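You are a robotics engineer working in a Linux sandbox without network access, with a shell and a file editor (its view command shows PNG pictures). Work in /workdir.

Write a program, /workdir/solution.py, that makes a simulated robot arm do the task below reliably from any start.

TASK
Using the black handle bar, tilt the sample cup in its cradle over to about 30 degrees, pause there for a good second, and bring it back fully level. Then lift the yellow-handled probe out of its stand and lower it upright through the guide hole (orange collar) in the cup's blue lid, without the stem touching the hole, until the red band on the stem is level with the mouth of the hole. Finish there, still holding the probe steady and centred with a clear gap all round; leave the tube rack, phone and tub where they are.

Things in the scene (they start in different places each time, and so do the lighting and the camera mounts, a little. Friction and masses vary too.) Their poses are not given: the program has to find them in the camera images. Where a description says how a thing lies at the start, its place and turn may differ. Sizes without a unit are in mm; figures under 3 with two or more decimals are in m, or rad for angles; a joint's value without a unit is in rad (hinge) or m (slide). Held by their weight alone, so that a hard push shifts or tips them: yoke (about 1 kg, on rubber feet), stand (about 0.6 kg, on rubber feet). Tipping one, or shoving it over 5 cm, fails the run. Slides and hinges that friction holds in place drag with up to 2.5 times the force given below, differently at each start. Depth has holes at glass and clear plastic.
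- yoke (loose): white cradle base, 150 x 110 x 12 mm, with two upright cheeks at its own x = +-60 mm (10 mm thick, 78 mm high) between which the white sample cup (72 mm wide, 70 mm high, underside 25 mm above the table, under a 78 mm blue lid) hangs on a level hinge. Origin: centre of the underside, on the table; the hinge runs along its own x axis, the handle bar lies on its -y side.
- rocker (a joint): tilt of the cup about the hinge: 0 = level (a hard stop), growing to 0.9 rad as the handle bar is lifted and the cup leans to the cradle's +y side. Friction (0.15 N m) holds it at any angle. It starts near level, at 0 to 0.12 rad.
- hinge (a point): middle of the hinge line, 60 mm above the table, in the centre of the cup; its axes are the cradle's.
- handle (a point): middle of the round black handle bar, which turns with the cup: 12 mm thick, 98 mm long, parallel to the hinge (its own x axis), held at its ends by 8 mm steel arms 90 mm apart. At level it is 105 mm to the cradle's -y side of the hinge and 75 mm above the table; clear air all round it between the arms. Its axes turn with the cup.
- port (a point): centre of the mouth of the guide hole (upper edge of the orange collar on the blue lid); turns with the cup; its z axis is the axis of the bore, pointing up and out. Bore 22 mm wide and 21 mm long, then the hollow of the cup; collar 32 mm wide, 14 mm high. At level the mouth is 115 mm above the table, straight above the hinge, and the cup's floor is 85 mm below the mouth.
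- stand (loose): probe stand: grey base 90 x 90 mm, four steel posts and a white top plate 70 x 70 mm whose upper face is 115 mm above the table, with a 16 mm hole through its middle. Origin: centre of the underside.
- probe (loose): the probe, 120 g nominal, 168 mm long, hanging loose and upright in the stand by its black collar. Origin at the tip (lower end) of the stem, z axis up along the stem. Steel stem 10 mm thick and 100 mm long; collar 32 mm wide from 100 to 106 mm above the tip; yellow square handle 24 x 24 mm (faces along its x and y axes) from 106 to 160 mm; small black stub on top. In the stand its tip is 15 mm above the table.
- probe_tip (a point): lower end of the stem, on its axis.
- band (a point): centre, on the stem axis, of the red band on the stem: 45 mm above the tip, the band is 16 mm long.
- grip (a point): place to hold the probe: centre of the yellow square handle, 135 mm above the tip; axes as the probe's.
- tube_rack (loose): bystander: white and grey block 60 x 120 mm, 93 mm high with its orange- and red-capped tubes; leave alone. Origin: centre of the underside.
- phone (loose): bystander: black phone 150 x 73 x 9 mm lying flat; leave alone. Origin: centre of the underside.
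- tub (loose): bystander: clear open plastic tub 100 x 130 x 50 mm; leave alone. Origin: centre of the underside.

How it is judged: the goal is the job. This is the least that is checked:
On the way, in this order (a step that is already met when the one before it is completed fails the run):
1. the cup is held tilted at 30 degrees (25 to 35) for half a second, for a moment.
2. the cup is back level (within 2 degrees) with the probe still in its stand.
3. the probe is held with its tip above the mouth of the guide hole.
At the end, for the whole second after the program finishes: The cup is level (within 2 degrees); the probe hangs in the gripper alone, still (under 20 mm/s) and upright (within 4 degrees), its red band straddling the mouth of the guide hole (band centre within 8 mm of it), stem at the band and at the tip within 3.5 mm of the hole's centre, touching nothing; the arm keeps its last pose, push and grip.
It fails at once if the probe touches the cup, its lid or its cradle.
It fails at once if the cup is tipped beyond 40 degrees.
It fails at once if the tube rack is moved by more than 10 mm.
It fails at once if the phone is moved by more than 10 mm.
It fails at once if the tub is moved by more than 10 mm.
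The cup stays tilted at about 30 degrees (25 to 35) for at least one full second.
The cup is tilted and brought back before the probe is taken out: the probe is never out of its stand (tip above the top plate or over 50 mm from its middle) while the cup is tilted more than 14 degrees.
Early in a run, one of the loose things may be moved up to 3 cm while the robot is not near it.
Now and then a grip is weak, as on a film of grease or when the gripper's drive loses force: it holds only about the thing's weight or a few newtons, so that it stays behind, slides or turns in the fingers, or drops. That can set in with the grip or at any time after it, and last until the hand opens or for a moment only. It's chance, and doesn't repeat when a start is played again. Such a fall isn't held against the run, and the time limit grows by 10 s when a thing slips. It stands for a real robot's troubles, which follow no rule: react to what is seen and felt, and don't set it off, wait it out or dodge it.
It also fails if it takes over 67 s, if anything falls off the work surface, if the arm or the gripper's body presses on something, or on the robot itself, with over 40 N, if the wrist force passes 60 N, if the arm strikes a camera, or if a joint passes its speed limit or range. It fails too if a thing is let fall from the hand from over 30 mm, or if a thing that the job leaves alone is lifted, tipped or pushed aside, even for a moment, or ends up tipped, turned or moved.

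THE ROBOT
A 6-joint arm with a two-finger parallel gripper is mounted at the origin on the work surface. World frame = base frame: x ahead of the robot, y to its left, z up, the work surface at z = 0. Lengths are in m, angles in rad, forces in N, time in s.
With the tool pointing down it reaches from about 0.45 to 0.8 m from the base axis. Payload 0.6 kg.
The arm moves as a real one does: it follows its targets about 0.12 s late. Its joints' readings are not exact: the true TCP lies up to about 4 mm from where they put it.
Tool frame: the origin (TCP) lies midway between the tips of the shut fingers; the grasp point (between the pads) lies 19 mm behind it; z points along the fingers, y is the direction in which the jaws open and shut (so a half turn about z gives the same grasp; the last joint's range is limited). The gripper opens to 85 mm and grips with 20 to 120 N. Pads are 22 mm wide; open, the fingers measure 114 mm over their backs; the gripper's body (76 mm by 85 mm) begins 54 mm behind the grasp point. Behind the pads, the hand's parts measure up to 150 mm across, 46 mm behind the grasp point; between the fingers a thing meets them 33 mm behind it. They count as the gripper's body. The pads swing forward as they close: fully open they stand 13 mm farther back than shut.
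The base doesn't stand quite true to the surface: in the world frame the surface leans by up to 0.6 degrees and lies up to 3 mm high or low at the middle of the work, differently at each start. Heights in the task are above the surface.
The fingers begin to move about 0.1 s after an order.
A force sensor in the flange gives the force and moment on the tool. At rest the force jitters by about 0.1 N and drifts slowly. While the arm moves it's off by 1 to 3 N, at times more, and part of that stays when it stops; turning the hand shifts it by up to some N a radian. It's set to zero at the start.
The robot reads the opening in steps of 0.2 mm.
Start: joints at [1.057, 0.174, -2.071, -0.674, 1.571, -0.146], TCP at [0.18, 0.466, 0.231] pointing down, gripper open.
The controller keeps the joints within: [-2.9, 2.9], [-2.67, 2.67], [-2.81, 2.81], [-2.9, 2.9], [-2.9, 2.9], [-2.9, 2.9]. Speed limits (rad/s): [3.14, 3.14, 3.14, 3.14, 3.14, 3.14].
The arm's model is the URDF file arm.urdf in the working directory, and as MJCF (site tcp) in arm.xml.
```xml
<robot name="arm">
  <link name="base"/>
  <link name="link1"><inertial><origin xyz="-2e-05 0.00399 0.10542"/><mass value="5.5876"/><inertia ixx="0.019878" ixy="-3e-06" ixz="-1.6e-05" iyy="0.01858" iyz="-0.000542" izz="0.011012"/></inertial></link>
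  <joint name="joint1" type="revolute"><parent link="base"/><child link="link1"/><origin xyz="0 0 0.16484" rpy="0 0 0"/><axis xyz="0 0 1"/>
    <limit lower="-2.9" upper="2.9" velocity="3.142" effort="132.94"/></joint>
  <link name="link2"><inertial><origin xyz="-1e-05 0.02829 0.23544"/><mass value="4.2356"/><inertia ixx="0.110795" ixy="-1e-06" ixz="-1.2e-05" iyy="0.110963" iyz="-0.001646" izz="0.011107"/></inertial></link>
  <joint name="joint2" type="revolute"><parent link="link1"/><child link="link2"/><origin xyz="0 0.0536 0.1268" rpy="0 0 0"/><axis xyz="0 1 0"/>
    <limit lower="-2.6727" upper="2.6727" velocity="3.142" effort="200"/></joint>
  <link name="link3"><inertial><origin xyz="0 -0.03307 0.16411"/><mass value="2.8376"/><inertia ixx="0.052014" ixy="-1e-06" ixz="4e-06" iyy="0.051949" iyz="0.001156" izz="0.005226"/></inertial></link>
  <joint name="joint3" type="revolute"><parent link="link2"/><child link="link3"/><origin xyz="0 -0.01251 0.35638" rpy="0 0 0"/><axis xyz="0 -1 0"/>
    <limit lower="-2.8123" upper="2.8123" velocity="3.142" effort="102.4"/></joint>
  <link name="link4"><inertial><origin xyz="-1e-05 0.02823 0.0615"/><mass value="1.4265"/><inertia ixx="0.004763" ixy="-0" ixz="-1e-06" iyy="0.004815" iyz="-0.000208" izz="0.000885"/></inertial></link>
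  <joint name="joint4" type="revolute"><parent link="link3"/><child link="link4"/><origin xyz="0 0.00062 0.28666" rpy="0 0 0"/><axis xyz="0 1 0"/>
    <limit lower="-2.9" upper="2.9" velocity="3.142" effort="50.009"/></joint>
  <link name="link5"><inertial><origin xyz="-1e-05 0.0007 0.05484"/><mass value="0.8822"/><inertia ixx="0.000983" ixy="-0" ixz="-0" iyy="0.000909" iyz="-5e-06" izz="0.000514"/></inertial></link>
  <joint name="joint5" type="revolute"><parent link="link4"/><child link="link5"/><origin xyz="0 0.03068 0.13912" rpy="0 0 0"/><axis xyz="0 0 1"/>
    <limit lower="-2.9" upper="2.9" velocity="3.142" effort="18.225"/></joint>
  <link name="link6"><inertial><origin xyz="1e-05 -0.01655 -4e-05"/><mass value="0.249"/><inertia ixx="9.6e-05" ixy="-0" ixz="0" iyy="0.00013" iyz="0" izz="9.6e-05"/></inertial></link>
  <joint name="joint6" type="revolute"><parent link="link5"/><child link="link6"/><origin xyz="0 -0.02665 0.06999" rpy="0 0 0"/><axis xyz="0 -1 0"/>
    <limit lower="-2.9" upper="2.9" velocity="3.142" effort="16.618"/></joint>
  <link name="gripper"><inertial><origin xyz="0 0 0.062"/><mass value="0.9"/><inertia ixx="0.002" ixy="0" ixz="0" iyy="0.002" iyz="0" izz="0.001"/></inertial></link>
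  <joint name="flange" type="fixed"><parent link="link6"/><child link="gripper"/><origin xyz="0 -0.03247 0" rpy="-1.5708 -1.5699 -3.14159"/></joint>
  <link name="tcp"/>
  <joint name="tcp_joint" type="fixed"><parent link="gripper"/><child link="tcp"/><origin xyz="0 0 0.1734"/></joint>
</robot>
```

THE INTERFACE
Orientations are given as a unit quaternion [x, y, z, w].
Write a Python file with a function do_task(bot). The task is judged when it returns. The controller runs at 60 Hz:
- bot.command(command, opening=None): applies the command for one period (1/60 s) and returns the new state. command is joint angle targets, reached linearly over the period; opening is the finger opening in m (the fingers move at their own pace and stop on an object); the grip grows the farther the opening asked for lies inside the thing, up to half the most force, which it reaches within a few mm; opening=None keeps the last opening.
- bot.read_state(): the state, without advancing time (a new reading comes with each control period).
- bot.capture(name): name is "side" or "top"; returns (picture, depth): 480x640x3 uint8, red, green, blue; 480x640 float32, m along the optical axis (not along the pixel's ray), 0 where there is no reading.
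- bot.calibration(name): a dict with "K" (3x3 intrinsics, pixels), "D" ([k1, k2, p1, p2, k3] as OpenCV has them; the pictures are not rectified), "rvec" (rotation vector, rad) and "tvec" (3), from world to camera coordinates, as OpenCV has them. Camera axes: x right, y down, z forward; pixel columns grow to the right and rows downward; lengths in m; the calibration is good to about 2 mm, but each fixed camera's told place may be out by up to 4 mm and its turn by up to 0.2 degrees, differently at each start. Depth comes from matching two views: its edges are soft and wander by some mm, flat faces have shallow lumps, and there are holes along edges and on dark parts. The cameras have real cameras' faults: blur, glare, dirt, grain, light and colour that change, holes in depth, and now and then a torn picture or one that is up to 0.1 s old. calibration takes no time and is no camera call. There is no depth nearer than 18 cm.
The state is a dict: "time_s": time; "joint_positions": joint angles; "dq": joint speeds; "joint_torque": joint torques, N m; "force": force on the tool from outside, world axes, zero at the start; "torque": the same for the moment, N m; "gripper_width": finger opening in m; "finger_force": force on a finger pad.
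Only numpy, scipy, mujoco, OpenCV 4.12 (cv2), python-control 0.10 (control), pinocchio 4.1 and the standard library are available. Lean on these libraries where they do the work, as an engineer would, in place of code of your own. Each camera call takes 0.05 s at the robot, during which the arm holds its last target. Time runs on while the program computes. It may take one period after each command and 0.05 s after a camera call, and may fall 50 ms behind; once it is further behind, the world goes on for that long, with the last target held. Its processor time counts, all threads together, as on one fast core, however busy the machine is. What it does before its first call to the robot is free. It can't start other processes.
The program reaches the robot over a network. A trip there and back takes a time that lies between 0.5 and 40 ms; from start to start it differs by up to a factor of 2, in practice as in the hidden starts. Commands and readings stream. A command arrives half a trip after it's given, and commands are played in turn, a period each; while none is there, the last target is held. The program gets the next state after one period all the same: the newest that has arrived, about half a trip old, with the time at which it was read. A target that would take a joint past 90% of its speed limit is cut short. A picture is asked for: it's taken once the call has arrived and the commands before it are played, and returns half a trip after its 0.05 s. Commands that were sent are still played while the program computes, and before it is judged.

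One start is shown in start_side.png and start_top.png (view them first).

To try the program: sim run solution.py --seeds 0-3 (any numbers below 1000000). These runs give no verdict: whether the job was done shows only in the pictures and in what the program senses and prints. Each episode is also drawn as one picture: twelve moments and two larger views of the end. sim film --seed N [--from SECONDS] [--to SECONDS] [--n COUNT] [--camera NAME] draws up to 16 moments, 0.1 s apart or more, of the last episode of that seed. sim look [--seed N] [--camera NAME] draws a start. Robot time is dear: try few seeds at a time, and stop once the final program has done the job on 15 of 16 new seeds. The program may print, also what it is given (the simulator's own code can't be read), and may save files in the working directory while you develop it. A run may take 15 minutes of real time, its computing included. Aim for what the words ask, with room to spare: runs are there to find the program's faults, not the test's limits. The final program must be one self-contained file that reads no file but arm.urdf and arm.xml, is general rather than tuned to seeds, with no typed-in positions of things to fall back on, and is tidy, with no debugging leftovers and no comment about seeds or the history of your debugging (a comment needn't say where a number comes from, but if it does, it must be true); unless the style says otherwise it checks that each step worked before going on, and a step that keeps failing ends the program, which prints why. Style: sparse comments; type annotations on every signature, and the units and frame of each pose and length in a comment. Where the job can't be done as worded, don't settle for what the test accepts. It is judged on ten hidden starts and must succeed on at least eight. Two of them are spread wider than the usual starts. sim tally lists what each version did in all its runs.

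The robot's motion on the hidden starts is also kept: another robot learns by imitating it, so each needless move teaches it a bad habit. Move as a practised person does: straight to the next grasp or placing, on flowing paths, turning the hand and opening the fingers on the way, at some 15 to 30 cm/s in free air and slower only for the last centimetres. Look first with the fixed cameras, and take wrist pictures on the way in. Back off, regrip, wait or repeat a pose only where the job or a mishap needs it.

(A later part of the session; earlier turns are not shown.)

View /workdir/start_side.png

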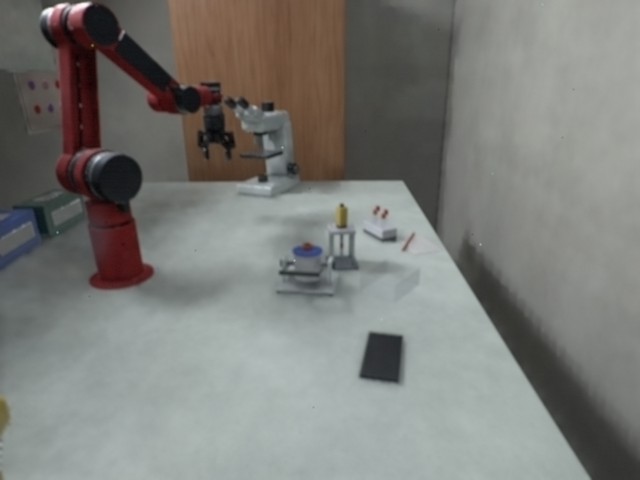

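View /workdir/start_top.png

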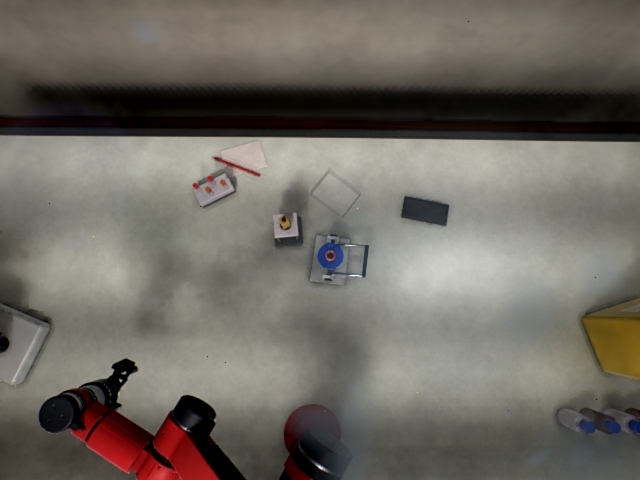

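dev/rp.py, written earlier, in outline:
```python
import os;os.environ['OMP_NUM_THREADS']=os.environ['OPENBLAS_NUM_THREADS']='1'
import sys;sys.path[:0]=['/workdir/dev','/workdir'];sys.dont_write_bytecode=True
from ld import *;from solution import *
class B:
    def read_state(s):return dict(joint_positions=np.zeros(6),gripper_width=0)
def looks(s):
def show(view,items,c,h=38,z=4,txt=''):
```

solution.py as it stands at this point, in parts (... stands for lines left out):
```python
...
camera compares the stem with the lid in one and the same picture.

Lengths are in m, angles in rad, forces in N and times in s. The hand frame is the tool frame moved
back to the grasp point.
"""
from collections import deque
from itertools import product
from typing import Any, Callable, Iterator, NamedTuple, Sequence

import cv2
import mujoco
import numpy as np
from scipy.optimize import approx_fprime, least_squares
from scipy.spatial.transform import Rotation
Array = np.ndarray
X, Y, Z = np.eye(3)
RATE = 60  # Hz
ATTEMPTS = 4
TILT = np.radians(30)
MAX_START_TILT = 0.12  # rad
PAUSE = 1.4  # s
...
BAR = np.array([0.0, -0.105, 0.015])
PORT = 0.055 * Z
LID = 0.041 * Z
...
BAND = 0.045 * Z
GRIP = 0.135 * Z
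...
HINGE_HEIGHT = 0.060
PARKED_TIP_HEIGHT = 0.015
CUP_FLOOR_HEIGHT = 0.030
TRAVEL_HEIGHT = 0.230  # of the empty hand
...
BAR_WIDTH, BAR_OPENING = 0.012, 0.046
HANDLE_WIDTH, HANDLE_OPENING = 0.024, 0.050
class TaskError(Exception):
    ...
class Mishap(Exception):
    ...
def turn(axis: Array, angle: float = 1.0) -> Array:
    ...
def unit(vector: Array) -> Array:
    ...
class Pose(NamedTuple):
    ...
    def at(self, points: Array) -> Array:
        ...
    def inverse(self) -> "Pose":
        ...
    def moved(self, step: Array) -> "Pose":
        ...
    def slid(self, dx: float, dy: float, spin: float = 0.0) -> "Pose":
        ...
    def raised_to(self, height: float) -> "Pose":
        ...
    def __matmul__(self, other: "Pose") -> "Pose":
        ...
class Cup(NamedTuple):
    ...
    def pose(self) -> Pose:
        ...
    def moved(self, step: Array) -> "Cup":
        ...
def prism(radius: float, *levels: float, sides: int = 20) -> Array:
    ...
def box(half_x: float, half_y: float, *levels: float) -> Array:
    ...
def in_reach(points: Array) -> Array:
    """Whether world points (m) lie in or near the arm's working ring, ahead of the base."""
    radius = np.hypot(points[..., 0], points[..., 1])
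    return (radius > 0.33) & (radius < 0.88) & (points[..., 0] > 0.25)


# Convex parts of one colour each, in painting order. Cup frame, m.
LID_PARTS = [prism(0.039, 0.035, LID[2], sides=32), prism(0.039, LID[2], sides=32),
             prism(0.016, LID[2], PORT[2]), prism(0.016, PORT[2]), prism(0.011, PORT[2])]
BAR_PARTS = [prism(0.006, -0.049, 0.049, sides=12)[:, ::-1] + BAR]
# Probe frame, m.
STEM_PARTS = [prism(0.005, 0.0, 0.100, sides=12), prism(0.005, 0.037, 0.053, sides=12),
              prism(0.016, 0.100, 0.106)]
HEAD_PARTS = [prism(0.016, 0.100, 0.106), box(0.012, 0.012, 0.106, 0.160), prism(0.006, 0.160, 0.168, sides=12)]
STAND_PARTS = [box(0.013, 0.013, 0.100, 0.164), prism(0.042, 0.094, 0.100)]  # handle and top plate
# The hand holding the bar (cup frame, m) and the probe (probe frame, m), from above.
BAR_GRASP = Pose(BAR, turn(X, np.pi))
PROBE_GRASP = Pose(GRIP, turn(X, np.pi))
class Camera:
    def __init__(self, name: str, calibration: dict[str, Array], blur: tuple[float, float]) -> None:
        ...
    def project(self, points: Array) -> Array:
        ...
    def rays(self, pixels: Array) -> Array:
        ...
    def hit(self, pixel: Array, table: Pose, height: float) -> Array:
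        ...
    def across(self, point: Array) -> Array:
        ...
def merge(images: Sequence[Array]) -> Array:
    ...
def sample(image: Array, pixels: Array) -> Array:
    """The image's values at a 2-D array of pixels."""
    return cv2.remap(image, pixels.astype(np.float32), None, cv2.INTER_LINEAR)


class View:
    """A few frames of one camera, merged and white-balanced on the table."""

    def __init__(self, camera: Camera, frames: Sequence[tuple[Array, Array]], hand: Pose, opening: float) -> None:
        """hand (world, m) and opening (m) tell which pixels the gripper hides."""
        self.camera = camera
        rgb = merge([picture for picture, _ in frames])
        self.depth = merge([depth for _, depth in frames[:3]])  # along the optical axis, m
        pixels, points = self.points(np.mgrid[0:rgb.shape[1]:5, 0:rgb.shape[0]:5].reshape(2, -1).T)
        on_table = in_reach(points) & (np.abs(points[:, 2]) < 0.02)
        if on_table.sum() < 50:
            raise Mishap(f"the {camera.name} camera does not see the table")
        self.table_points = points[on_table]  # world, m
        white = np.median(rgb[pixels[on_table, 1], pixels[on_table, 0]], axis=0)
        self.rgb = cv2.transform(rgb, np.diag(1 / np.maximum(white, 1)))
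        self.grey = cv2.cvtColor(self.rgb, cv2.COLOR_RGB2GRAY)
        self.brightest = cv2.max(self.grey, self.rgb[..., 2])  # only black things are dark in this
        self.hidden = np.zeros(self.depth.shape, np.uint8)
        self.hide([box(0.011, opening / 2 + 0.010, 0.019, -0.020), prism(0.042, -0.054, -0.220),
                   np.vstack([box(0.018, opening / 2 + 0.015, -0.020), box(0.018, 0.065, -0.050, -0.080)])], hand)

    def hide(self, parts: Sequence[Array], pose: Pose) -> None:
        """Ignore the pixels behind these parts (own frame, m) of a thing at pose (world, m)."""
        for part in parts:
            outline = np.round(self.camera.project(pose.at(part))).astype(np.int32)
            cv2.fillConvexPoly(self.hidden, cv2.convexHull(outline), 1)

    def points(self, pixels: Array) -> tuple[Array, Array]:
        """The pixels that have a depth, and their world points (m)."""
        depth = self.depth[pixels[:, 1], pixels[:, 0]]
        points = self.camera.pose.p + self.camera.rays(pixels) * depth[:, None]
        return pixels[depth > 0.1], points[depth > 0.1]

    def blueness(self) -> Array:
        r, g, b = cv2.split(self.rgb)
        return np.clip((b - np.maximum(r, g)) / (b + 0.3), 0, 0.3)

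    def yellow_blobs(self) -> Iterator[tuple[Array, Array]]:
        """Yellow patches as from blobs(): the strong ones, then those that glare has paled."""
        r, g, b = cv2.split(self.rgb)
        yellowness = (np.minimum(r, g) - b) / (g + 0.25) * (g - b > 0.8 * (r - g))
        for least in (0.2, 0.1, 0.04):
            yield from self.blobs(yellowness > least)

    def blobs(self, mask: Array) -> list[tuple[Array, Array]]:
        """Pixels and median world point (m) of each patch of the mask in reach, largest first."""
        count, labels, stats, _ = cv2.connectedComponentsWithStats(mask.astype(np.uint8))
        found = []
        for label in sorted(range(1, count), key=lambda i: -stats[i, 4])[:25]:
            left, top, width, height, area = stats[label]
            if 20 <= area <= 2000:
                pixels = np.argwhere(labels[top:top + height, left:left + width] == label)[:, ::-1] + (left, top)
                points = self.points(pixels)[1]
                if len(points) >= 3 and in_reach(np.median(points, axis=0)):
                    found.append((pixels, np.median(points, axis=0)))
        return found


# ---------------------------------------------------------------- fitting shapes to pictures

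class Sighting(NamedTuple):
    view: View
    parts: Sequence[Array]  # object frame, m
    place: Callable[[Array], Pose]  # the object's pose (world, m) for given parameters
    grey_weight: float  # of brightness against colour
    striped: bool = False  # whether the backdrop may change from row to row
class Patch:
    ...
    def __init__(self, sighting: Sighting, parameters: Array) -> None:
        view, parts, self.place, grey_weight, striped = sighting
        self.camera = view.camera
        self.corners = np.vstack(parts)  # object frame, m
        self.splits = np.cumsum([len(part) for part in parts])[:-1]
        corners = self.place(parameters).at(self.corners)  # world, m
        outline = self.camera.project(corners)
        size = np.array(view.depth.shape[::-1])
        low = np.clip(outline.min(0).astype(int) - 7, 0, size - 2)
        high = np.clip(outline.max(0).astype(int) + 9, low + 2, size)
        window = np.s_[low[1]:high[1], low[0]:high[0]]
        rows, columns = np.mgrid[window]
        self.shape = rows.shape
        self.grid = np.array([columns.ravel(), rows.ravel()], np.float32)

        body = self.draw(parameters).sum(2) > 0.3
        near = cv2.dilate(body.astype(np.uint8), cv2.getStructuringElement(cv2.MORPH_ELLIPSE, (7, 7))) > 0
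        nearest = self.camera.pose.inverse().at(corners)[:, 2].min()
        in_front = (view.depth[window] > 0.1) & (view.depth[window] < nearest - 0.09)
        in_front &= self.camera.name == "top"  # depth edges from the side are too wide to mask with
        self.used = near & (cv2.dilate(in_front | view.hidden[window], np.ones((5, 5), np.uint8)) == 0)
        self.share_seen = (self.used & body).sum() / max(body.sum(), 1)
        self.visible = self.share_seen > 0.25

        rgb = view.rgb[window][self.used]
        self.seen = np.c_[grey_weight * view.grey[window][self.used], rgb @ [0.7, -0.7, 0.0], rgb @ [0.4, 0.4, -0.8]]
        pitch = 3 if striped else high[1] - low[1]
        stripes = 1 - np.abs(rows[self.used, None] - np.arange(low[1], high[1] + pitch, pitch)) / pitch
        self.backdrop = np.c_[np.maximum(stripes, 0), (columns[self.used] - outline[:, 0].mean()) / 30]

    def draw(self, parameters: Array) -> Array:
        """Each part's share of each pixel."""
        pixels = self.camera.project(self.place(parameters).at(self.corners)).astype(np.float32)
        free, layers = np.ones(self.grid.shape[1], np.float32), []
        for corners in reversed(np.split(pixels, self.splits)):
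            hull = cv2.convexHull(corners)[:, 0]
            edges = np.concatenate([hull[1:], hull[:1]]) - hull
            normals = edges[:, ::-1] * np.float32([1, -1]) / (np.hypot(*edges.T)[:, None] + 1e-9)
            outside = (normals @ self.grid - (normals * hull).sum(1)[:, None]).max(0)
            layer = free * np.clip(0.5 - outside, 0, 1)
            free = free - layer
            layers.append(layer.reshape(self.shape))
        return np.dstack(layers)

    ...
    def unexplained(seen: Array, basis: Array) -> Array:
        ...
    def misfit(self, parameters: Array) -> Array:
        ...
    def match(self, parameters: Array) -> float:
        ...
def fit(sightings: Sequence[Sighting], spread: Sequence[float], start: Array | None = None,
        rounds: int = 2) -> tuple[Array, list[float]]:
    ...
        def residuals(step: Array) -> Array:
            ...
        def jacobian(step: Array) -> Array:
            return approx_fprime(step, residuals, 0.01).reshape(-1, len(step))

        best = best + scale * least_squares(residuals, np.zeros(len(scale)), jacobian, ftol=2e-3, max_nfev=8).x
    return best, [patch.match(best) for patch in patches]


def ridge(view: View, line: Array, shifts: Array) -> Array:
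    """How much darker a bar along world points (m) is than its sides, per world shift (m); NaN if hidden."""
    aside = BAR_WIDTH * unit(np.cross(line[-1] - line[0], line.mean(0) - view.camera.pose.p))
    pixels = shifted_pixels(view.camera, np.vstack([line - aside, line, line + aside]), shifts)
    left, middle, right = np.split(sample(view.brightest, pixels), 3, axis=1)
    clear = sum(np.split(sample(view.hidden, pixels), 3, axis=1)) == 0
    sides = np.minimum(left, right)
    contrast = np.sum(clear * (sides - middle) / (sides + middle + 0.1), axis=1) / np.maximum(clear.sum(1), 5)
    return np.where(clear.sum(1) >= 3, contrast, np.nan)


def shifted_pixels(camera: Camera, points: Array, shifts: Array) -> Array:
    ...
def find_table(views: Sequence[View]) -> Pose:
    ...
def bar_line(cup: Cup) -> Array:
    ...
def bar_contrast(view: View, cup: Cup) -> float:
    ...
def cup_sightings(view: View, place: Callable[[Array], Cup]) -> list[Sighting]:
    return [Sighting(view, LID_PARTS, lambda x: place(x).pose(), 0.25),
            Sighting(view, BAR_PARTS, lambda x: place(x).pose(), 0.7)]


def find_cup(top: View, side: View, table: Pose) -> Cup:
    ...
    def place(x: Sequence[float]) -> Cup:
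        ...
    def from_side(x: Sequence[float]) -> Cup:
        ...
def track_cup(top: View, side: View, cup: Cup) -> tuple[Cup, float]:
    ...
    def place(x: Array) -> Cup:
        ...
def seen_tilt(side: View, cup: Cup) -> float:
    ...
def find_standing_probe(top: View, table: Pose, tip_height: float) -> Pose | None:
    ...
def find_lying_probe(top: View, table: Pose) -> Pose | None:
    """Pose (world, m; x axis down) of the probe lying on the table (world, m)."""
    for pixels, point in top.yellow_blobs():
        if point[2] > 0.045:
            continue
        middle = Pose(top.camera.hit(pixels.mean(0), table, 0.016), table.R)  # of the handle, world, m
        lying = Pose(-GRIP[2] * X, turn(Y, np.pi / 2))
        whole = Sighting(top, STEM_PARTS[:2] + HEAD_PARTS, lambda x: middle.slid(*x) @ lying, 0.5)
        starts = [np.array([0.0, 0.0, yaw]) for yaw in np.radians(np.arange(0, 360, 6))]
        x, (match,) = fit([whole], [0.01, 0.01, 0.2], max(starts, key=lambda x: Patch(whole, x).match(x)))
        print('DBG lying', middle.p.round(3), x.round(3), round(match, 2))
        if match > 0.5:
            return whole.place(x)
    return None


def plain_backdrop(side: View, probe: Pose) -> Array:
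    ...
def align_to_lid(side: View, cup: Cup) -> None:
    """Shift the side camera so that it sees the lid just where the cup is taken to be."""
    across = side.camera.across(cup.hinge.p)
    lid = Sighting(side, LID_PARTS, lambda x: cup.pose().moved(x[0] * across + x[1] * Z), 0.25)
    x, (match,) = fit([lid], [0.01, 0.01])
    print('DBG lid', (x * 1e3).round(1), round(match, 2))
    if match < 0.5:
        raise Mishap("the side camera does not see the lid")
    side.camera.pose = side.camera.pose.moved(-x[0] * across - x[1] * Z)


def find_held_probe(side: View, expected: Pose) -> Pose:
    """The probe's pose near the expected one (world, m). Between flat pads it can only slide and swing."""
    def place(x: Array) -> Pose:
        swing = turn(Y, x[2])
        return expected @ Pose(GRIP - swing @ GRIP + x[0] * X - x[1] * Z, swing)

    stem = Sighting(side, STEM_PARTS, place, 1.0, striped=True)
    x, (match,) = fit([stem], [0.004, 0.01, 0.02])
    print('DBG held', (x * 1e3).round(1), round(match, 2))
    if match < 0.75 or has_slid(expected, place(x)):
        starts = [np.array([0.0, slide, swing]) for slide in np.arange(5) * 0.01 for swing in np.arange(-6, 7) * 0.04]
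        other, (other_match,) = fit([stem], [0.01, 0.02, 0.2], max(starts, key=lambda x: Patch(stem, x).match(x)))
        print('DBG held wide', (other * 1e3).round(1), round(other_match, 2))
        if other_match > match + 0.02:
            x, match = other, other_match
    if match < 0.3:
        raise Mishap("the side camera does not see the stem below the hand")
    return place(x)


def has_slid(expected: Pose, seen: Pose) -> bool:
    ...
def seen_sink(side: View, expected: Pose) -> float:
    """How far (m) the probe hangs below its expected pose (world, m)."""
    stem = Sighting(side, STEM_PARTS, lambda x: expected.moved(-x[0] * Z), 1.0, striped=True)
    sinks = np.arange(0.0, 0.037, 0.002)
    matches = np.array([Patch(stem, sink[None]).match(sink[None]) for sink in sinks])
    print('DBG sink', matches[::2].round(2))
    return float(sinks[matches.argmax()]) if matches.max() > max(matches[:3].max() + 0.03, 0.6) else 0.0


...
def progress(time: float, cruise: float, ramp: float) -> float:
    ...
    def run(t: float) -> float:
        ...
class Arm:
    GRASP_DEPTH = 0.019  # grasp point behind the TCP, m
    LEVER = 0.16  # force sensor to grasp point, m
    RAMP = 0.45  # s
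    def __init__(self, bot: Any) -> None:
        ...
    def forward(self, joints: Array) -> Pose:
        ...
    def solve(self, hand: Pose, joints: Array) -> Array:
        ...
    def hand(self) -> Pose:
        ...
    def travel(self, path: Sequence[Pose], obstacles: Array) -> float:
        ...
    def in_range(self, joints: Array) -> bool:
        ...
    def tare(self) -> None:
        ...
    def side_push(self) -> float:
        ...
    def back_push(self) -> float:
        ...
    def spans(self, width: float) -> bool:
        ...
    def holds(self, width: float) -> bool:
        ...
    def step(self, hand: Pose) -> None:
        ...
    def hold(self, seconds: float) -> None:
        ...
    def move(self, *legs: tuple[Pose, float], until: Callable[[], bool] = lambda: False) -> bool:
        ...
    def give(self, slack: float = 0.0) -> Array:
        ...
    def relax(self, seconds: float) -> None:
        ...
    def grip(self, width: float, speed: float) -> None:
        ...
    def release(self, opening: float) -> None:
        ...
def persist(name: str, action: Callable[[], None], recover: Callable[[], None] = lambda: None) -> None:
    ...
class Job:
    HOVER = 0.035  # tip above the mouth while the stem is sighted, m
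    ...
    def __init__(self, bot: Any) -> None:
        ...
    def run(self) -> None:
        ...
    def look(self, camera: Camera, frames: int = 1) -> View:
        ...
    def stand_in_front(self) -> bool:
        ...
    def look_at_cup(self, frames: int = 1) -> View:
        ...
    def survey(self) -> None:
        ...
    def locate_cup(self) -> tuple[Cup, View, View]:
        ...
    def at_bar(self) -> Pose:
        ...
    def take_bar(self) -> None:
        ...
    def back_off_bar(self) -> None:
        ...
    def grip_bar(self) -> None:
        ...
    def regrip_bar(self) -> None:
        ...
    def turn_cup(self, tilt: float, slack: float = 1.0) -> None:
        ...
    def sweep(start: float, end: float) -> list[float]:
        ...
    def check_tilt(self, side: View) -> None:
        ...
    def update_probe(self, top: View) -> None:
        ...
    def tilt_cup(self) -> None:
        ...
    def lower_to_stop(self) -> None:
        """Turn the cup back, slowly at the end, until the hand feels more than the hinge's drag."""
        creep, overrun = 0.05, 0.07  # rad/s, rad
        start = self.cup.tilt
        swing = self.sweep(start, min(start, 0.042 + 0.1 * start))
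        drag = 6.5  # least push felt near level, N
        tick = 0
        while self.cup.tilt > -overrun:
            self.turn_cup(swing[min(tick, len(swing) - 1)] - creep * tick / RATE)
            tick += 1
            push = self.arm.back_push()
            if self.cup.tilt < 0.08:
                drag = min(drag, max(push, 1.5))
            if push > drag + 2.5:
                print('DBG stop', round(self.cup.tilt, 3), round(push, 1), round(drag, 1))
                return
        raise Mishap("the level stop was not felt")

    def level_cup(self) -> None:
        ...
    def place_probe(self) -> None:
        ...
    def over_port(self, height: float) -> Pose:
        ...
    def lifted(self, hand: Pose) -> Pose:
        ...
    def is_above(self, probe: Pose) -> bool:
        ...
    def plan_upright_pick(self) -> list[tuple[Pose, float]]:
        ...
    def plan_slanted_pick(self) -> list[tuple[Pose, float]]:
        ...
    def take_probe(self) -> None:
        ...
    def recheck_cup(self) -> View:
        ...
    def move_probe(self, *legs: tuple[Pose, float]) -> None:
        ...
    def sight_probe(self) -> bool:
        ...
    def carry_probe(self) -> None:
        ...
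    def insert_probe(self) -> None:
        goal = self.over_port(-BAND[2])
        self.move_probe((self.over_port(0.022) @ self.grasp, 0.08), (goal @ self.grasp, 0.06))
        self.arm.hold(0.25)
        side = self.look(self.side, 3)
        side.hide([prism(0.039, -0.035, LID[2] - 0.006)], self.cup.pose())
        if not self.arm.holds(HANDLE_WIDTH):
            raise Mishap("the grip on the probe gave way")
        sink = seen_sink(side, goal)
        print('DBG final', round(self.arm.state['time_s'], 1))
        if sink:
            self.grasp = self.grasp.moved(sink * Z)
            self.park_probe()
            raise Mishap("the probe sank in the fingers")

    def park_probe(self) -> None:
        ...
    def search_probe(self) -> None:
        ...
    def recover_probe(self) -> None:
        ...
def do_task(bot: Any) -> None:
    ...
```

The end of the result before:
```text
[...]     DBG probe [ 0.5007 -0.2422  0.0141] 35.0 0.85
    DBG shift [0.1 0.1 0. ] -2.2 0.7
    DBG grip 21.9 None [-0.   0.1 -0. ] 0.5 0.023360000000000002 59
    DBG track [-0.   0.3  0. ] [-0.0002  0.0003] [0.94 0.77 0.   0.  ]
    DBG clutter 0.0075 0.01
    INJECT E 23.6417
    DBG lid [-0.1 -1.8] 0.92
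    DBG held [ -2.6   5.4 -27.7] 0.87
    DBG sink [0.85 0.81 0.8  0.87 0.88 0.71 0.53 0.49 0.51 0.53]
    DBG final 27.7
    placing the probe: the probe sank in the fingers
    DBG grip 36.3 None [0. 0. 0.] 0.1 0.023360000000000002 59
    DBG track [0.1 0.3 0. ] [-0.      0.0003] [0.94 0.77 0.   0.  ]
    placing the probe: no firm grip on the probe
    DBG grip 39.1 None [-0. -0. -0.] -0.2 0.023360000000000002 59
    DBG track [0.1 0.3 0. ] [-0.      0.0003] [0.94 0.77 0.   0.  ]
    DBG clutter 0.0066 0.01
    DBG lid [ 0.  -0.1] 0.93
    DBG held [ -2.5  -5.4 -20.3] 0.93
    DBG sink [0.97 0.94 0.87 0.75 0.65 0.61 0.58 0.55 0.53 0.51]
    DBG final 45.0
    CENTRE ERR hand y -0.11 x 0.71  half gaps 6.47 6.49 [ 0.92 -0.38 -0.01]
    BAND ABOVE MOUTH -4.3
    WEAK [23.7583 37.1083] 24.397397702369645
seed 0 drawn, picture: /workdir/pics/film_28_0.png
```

```bash
cd /workdir; cat > dev/t7.py <<'E'
from rp import *
rows=[];r=[]
for s in sys.argv[1:]:
  for v in looks(s):
    if v.n==5:
        align_to_lid(v,v.cup);e=v.h@PROBE_GRASP.inverse();print(s);p=find_held_probe(v,e)
        r.append(np.vstack([show(v,it,e.at(BAND*.7),h=36,z=7,txt=s)[:,130:-130] for it in([],[(STEM_PARTS,p),(LID_PARTS,v.cup.pose())])]))
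grid([r],'pics/z.png')
E
python dev/t7.py 0 9 1 2 8 10 11 7
```

View /workdir/pics/z.png

View /workdir/pics/film_26_3.png

```text
DBG lid [-0.1 -1.8] 0.92
0
DBG held [ -2.6   5.4 -27.3] 0.87
DBG lid [ 0.  -0.1] 0.93
0
DBG held [ -2.5  -5.4 -20.1] 0.93
DBG lid [-0.  -0.8] 0.94
9
DBG held [-3.8 -1.7  7.3] 0.98
DBG lid [ 0.7 -0.7] 0.9
1
DBG held [-1.2 -1.8 -2.2] 0.98
DBG lid [-1.3 -0.5] 0.89
2
DBG held [ 0.9 -4.3  5.9] 0.95
DBG lid [ 0.2 -1.7] 0.96
8
DBG held [ 0.2 -0.2 -8. ] 0.55
DBG held wide [ 0.3  0.3 -8.1] 0.56
DBG lid [-0.2 -2.9] 0.94
10
DBG held [  1.4  -4.  -11.8] 0.95
DBG lid [-0.5 -0.3] 0.96
11
DBG held [  1.   -0.9 -14.2] 0.95
DBG lid [-0.7 -2.6] 0.95
7
DBG held [-1.2 -2.9 -2.2] 0.97
```

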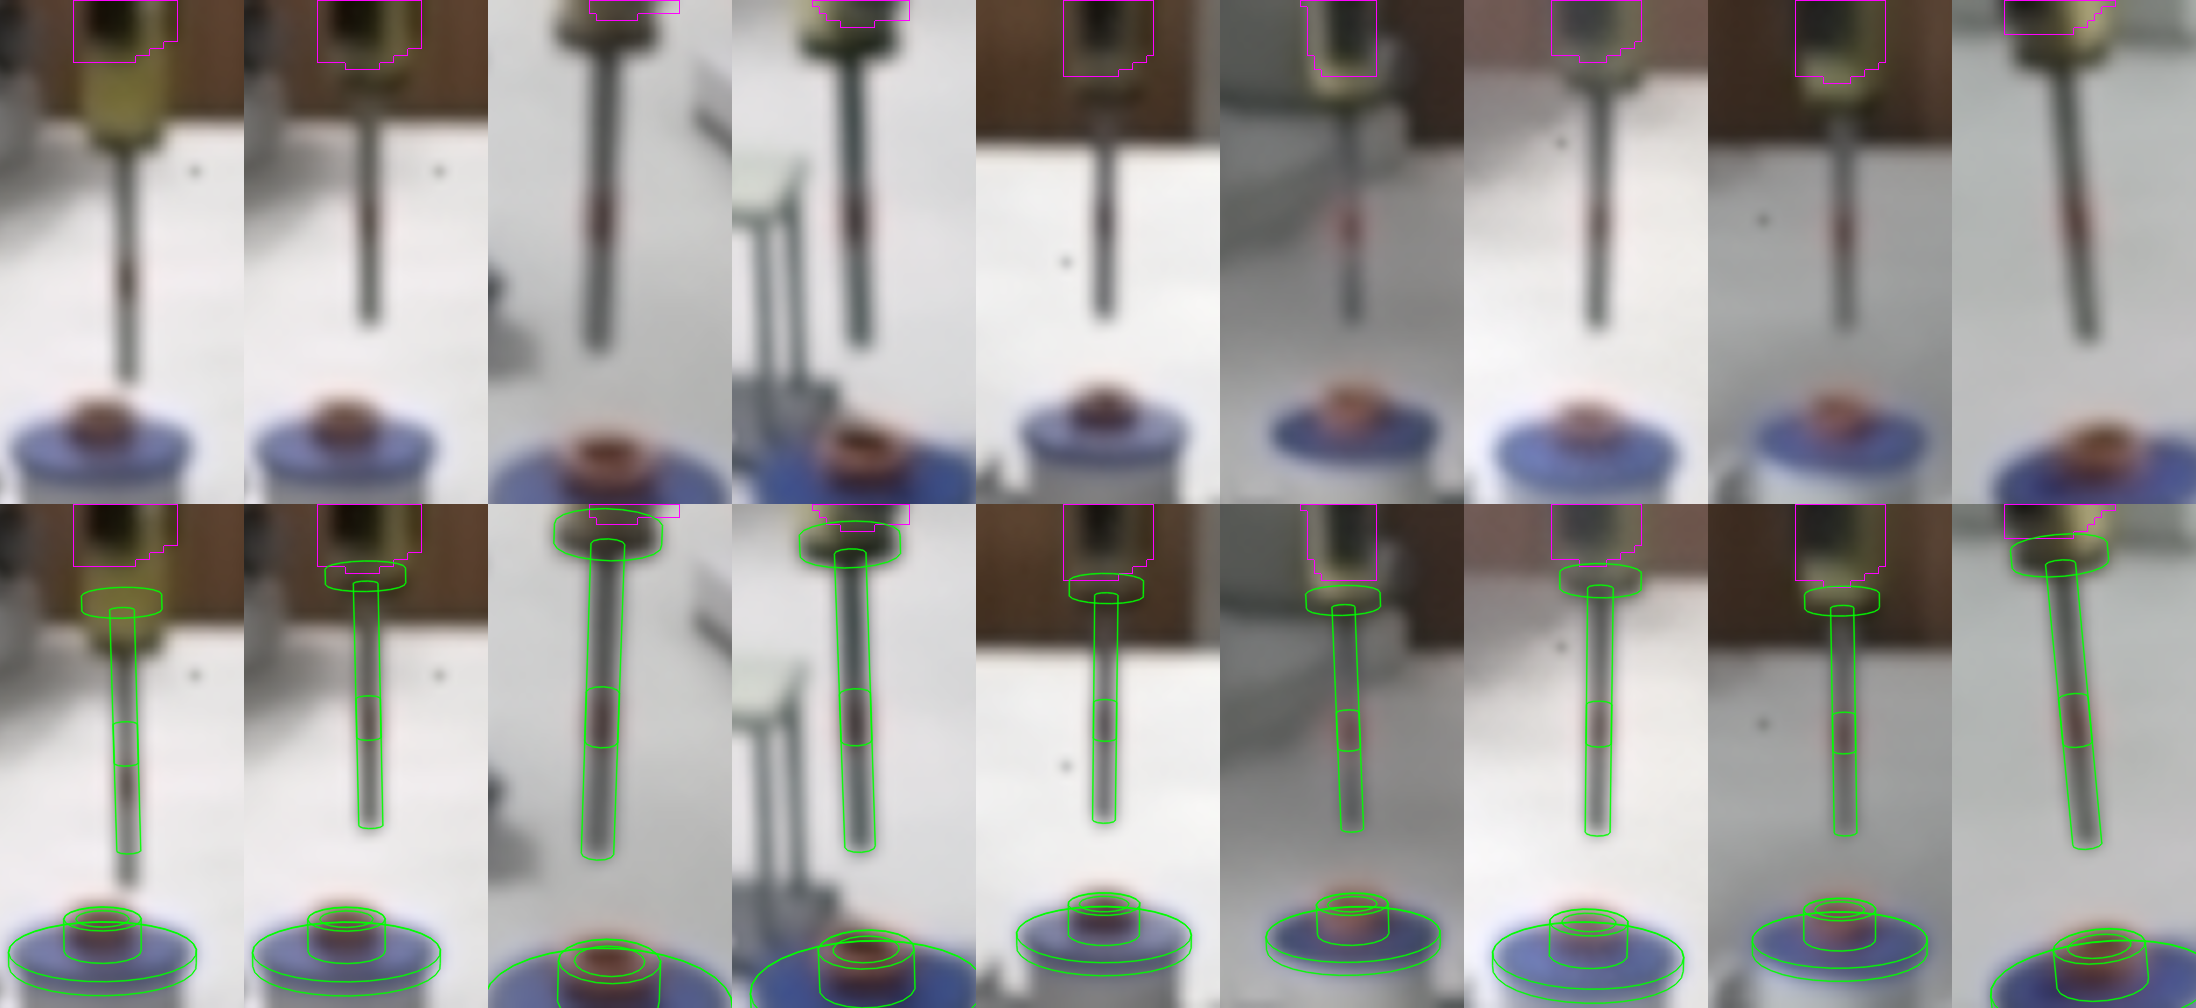

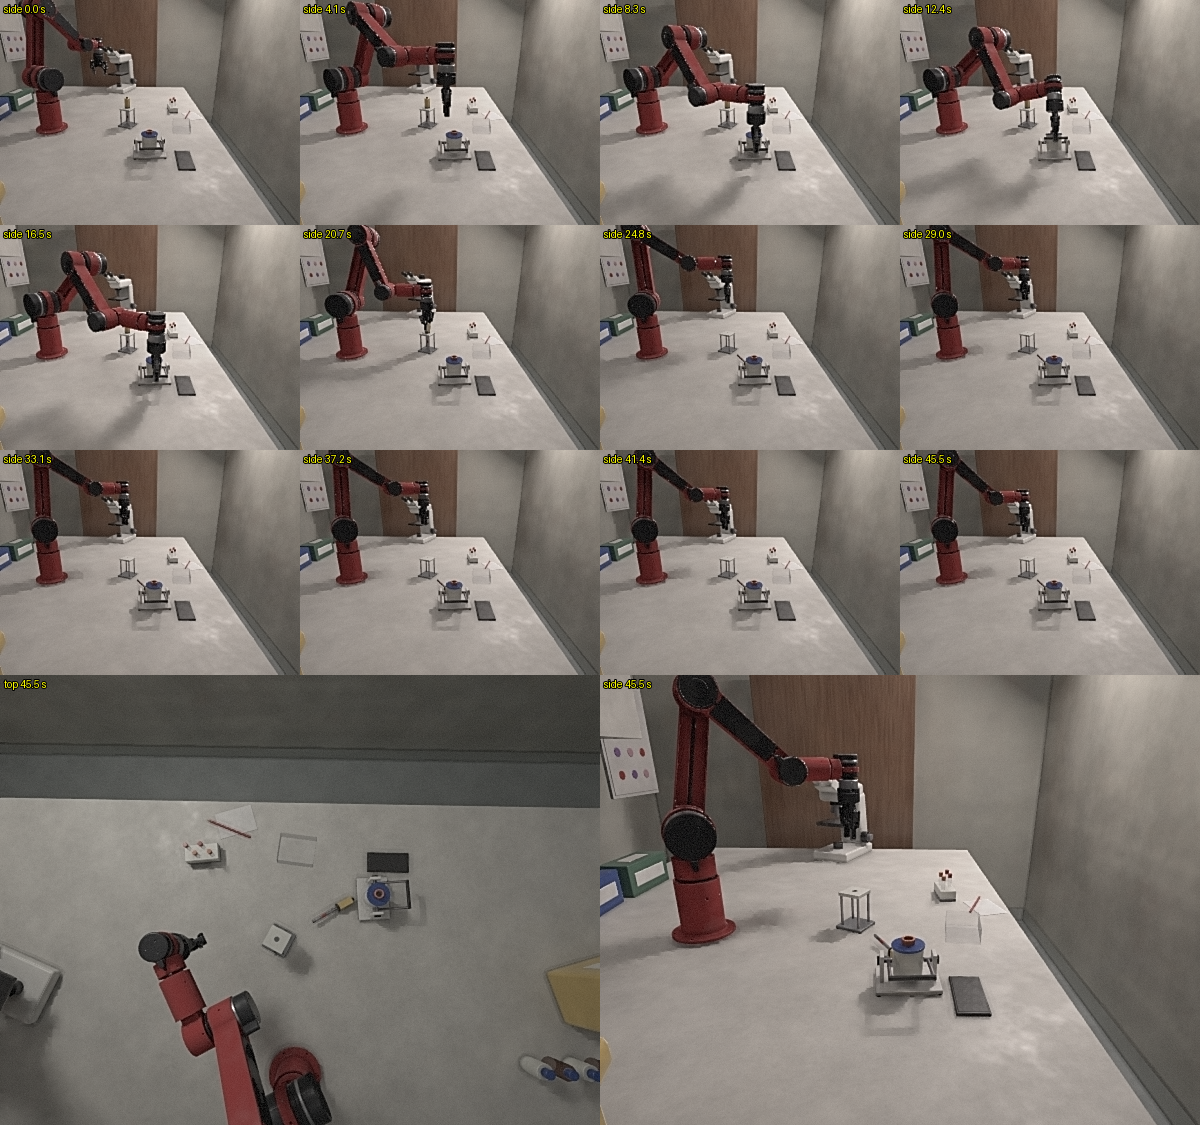

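```bash
cd /workdir; cat > dev/e4.py <<'E'
exec(open('dev/ed.py').read())
rep("    striped: bool = False","    context: Sequence[Array] = ()  # parts behind them, drawn only where they come near; object frame, m\n    striped: bool = False")
span("        view, parts, self.place, grey_weight, striped","        size = np.array",'''        view, parts, self.place, grey_weight, context, striped = sighting
        self.camera = view.camera
        self.corners = np.vstack([*context, *parts])  # object frame, m
        self.splits = np.cumsum([len(part) for part in (*context, *parts)])[:-1]
        corners = self.place(parameters).at(np.vstack(parts))  # world, m
        outline = self.camera.project(corners)
''')
rep("self.draw(parameters).sum(2)","self.draw(parameters)[..., :len(parts)].sum(2)")
rep('''"""Each part's share of each pixel."""''','''"""Each part's share of each pixel, frontmost part first."""''')
rep("prism(0.039, 0.035, LID[2], sides=32)","prism(0.039, 0.034, LID[2], sides=32)")
rep("BAR_PARTS = [","WALL_PARTS = [prism(0.036, -0.035, 0.034)]\nBAR_PARTS = [")
rep("lambda x: place(x).pose(), 0.25)","lambda x: place(x).pose(), 0.25, WALL_PARTS)")
rep("x[1] * Z), 0.25)","x[1] * Z), 0.4, WALL_PARTS)")
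rep("side.hide([prism(0.039, -0.035, LID[2] - 0.006)], self.cup.pose())","side.hide(WALL_PARTS, self.cup.pose())")
rep('''STEM_PARTS, place, 1.0, striped=True)
    x, (match,) = fit([stem], [0.004, 0.01, 0.02])''','''STEM_PARTS, place, 1.0, HEAD_PARTS[1:2], striped=True)
    slides = np.arange(-1, 9) * 0.005  # m
    x, (match,) = fit([stem], [0.004, 0.01, 0.02], best_start(stem, product([0.0], slides, [0.0])))''')
span("        starts = [np.array([0.0, slide, swing])","        print('DBG held wide",'''        start = best_start(stem, product([0.0], slides[1::2], np.arange(-7, 8) * 0.035))
        other, (other_match,) = fit([stem], [0.01, 0.02, 0.2], start)
''')
span("        starts = [np.array([0.0, 0.0, yaw])","        print('DBG lying",'''        start = best_start(whole, product([0.0], [0.0], np.radians(np.arange(0, 360, 6))))
        x, (match,) = fit([whole], [0.01, 0.01, 0.2], start)
''')
rep("-x[0] * Z), 1.0, striped","-x[0] * Z), 1.0, HEAD_PARTS[1:2], striped")
rep("def ridge(",'''def best_start(sighting: Sighting, candidates: Iterable[Sequence[float]]) -> Array:
    return max(map(np.array, candidates), key=lambda x: Patch(sighting, x).match(x))


def ridge(''')
rep("Iterator, NamedTuple","Iterable, Iterator, NamedTuple")
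rep("if push > drag + 2.5:","if push > min(drag + 2.5 + 100 * max(self.cup.tilt, 0.0), 9.0):")
open('solution.py','w').write(s)
E
python dev/e4.py; python dev/t7.py 0 9 1 2 8 10 11 7; cat > dev/t8.py <<'E'
from rp import *
for s in(0,9,1,2,8,10,11,7,6):
  v=looks(s)[-1];v.hide(WALL_PARTS,v.cup.pose());g=v.cup.pose()@Pose(PORT-BAND,np.eye(3));print(s,[seen_sink(v,g.moved(d*Z)) for d in(0,.015)])
J=Job.__new__(Job);J.arm=ARM;J.table=Pose(np.zeros(3),np.eye(3));J.obstacles=np.zeros((0,3))
ARM.goal=Pose(np.array([.4,.35,.29]),turn(Z,.5)@turn(X,np.pi));ARM.joints=ARM.solve(ARM.goal,np.array([1.057,.174,-2.071,-.674,1.571,-.146]))
for cx in(.42,.6):
 J.cup=Cup(Pose(np.array([cx,-.2,.06]),np.eye(3)),0)
 for yaw in range(0,360,45):
  J.probe=Pose(np.array([.5,0,.016]),turn(Z,np.radians(yaw)))@Pose(-GRIP[2]*X,turn(Y,np.pi/2));print(yaw,end=' ')
  try:J.plan_slanted_pick()
  except TaskError:pass
E
python dev/t8.py | sed 's/np.float64//g'
```

```text
DBG lid [-0.3 -1.5] 0.96
0
DBG held [ -1.4  22.3 -22.5] 0.91
DBG held wide [ -1.4  22.3 -23.2] 0.91
DBG lid [-0.3  0.3] 0.97
0
DBG held [ -2.   -5.  -19.1] 0.93
DBG lid [ 0.2 -0.4] 0.97
9
DBG held [-4.  -1.3  7.4] 0.98
DBG lid [ 0.9 -0.2] 0.89
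1
DBG held [-1.4 -1.4 -2.2] 0.98
DBG lid [-1.4  1.1] 0.97
2
DBG held [ 0.8 -2.8  5.1] 0.95
DBG lid [ 0.8 -1.9] 0.93
8
DBG held [ -0.8   1.1 -12.5] 0.68
DBG held wide [ -0.9   1.2 -14.4] 0.7
DBG lid [-0.2 -2.5] 0.97
10
DBG held [  1.3  -3.7 -11.9] 0.95
DBG lid [-0.1 -1.4] 0.91
11
DBG held [  0.5  -1.6 -15. ] 0.96
DBG lid [-0.9 -2.5] 0.94
7
DBG held [-1.1 -3.1 -3.6] 0.97
DBG sink [0.97 0.94 0.87 0.8  0.73 0.66 0.57 0.59 0.56 0.53]
DBG sink [0.93 0.93 0.93 0.95 0.96 0.93 0.85 0.78 0.71 0.64]
0 [0.0, 0.014]
DBG sink [0.95 0.87 0.72 0.65 0.63 0.5  0.46 0.44 0.45 0.46]
DBG sink [0.83 0.82 0.76 0.88 0.95 0.84 0.69 0.64 0.59 0.47]
9 [0.0, 0.016]
DBG sink [0.8  0.7  0.51 0.42 0.38 0.23 0.13 0.19 0.11 0.07]
DBG sink [0.63 0.63 0.6  0.73 0.8  0.65 0.49 0.42 0.34 0.17]
1 [0.0, 0.016]
DBG sink [0.95 0.93 0.86 0.81 0.74 0.68 0.61 0.61 0.63 0.62]
DBG sink [0.91 0.91 0.91 0.95 0.95 0.91 0.85 0.79 0.72 0.66]
2 [0.0, 0.014]
DBG sink [0.79 0.78 0.71 0.68 0.56 0.36 0.32 0.45 0.57 0.65]
DBG sink [0.23 0.29 0.56 0.72 0.8  0.75 0.71 0.66 0.49 0.32]
8 [0.0, 0.016]
DBG sink [0.96 0.92 0.85 0.79 0.73 0.65 0.61 0.62 0.59 0.6 ]
DBG sink [0.87 0.89 0.92 0.96 0.96 0.91 0.83 0.77 0.71 0.63]
10 [0.0, 0.014]
DBG sink [0.96 0.91 0.83 0.78 0.69 0.54 0.52 0.52 0.52 0.57]
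DBG sink [0.85 0.86 0.87 0.94 0.95 0.9  0.82 0.76 0.66 0.52]
11 [0.0, 0.014]
DBG sink [0.97 0.93 0.83 0.75 0.69 0.61 0.57 0.55 0.53 0.49]
DBG sink [0.92 0.91 0.91 0.95 0.97 0.9  0.81 0.74 0.68 0.58]
7 [0.0, 0.014]
DBG sink [0.94 0.9  0.85 0.81 0.75 0.7  0.69 0.69 0.71 0.72]
DBG sink [0.84 0.8  0.9  0.94 0.93 0.89 0.84 0.8  0.73 0.68]
6 [0.0, 0.014]
0 DBG plans [(15.3), inf, inf, inf, inf, inf, inf, inf, inf, inf, inf, inf]
45 DBG plans [(14.4), inf, (16.5), (14.2), inf, inf, inf, (13.7), inf, inf, inf, (14.3)]
90 DBG plans [(14.2), inf, (14.5), (14.0), inf, inf, inf, (13.8), inf, inf, inf, (14.3)]
135 DBG plans [(16.5), inf, (14.4), (15.7), inf, inf, inf, (15.3), inf, inf, inf, (14.9)]
180 DBG plans [inf, inf, inf, inf, inf, inf, inf, (15.3), inf, inf, inf, (14.8)]
225 DBG plans [(17.2), (17.0), inf, (16.3), inf, inf, inf, (15.8), inf, inf, inf, (15.5)]
270 DBG plans [(14.0), (11.7), inf, (14.9), inf, inf, inf, (14.8), inf, inf, inf, (15.2)]
315 DBG plans [(14.8), (11.1), inf, (15.0), inf, inf, inf, (14.6), inf, inf, inf, (15.2)]
0 DBG plans [(12.8), inf, inf, inf, (12.1), inf, inf, inf, (11.7), inf, inf, inf]
45 DBG plans [(12.3), inf, (14.5), inf, (12.1), inf, (14.1), inf, (12.2), inf, (14.0), inf]
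90 DBG plans [(12.5), inf, (12.8), inf, (13.0), inf, (13.2), inf, (13.6), inf, (13.6), inf]
135 DBG plans [(15.7), inf, (13.7), inf, (15.6), inf, (13.6), inf, (15.9), inf, (14.0), inf]
180 DBG plans [inf, inf, inf, inf, inf, inf, (14.0), inf, inf, inf, (14.9), inf]
225 DBG plans [(15.7), inf, inf, inf, (15.5), inf, inf, inf, (15.9), inf, inf, inf]
270 DBG plans [(11.7), inf, inf, inf, (12.3), inf, inf, inf, (13.0), inf, inf, inf]
315 DBG plans [(12.3), inf, inf, inf, (12.1), inf, inf, inf, (12.1), inf, inf, inf]
```

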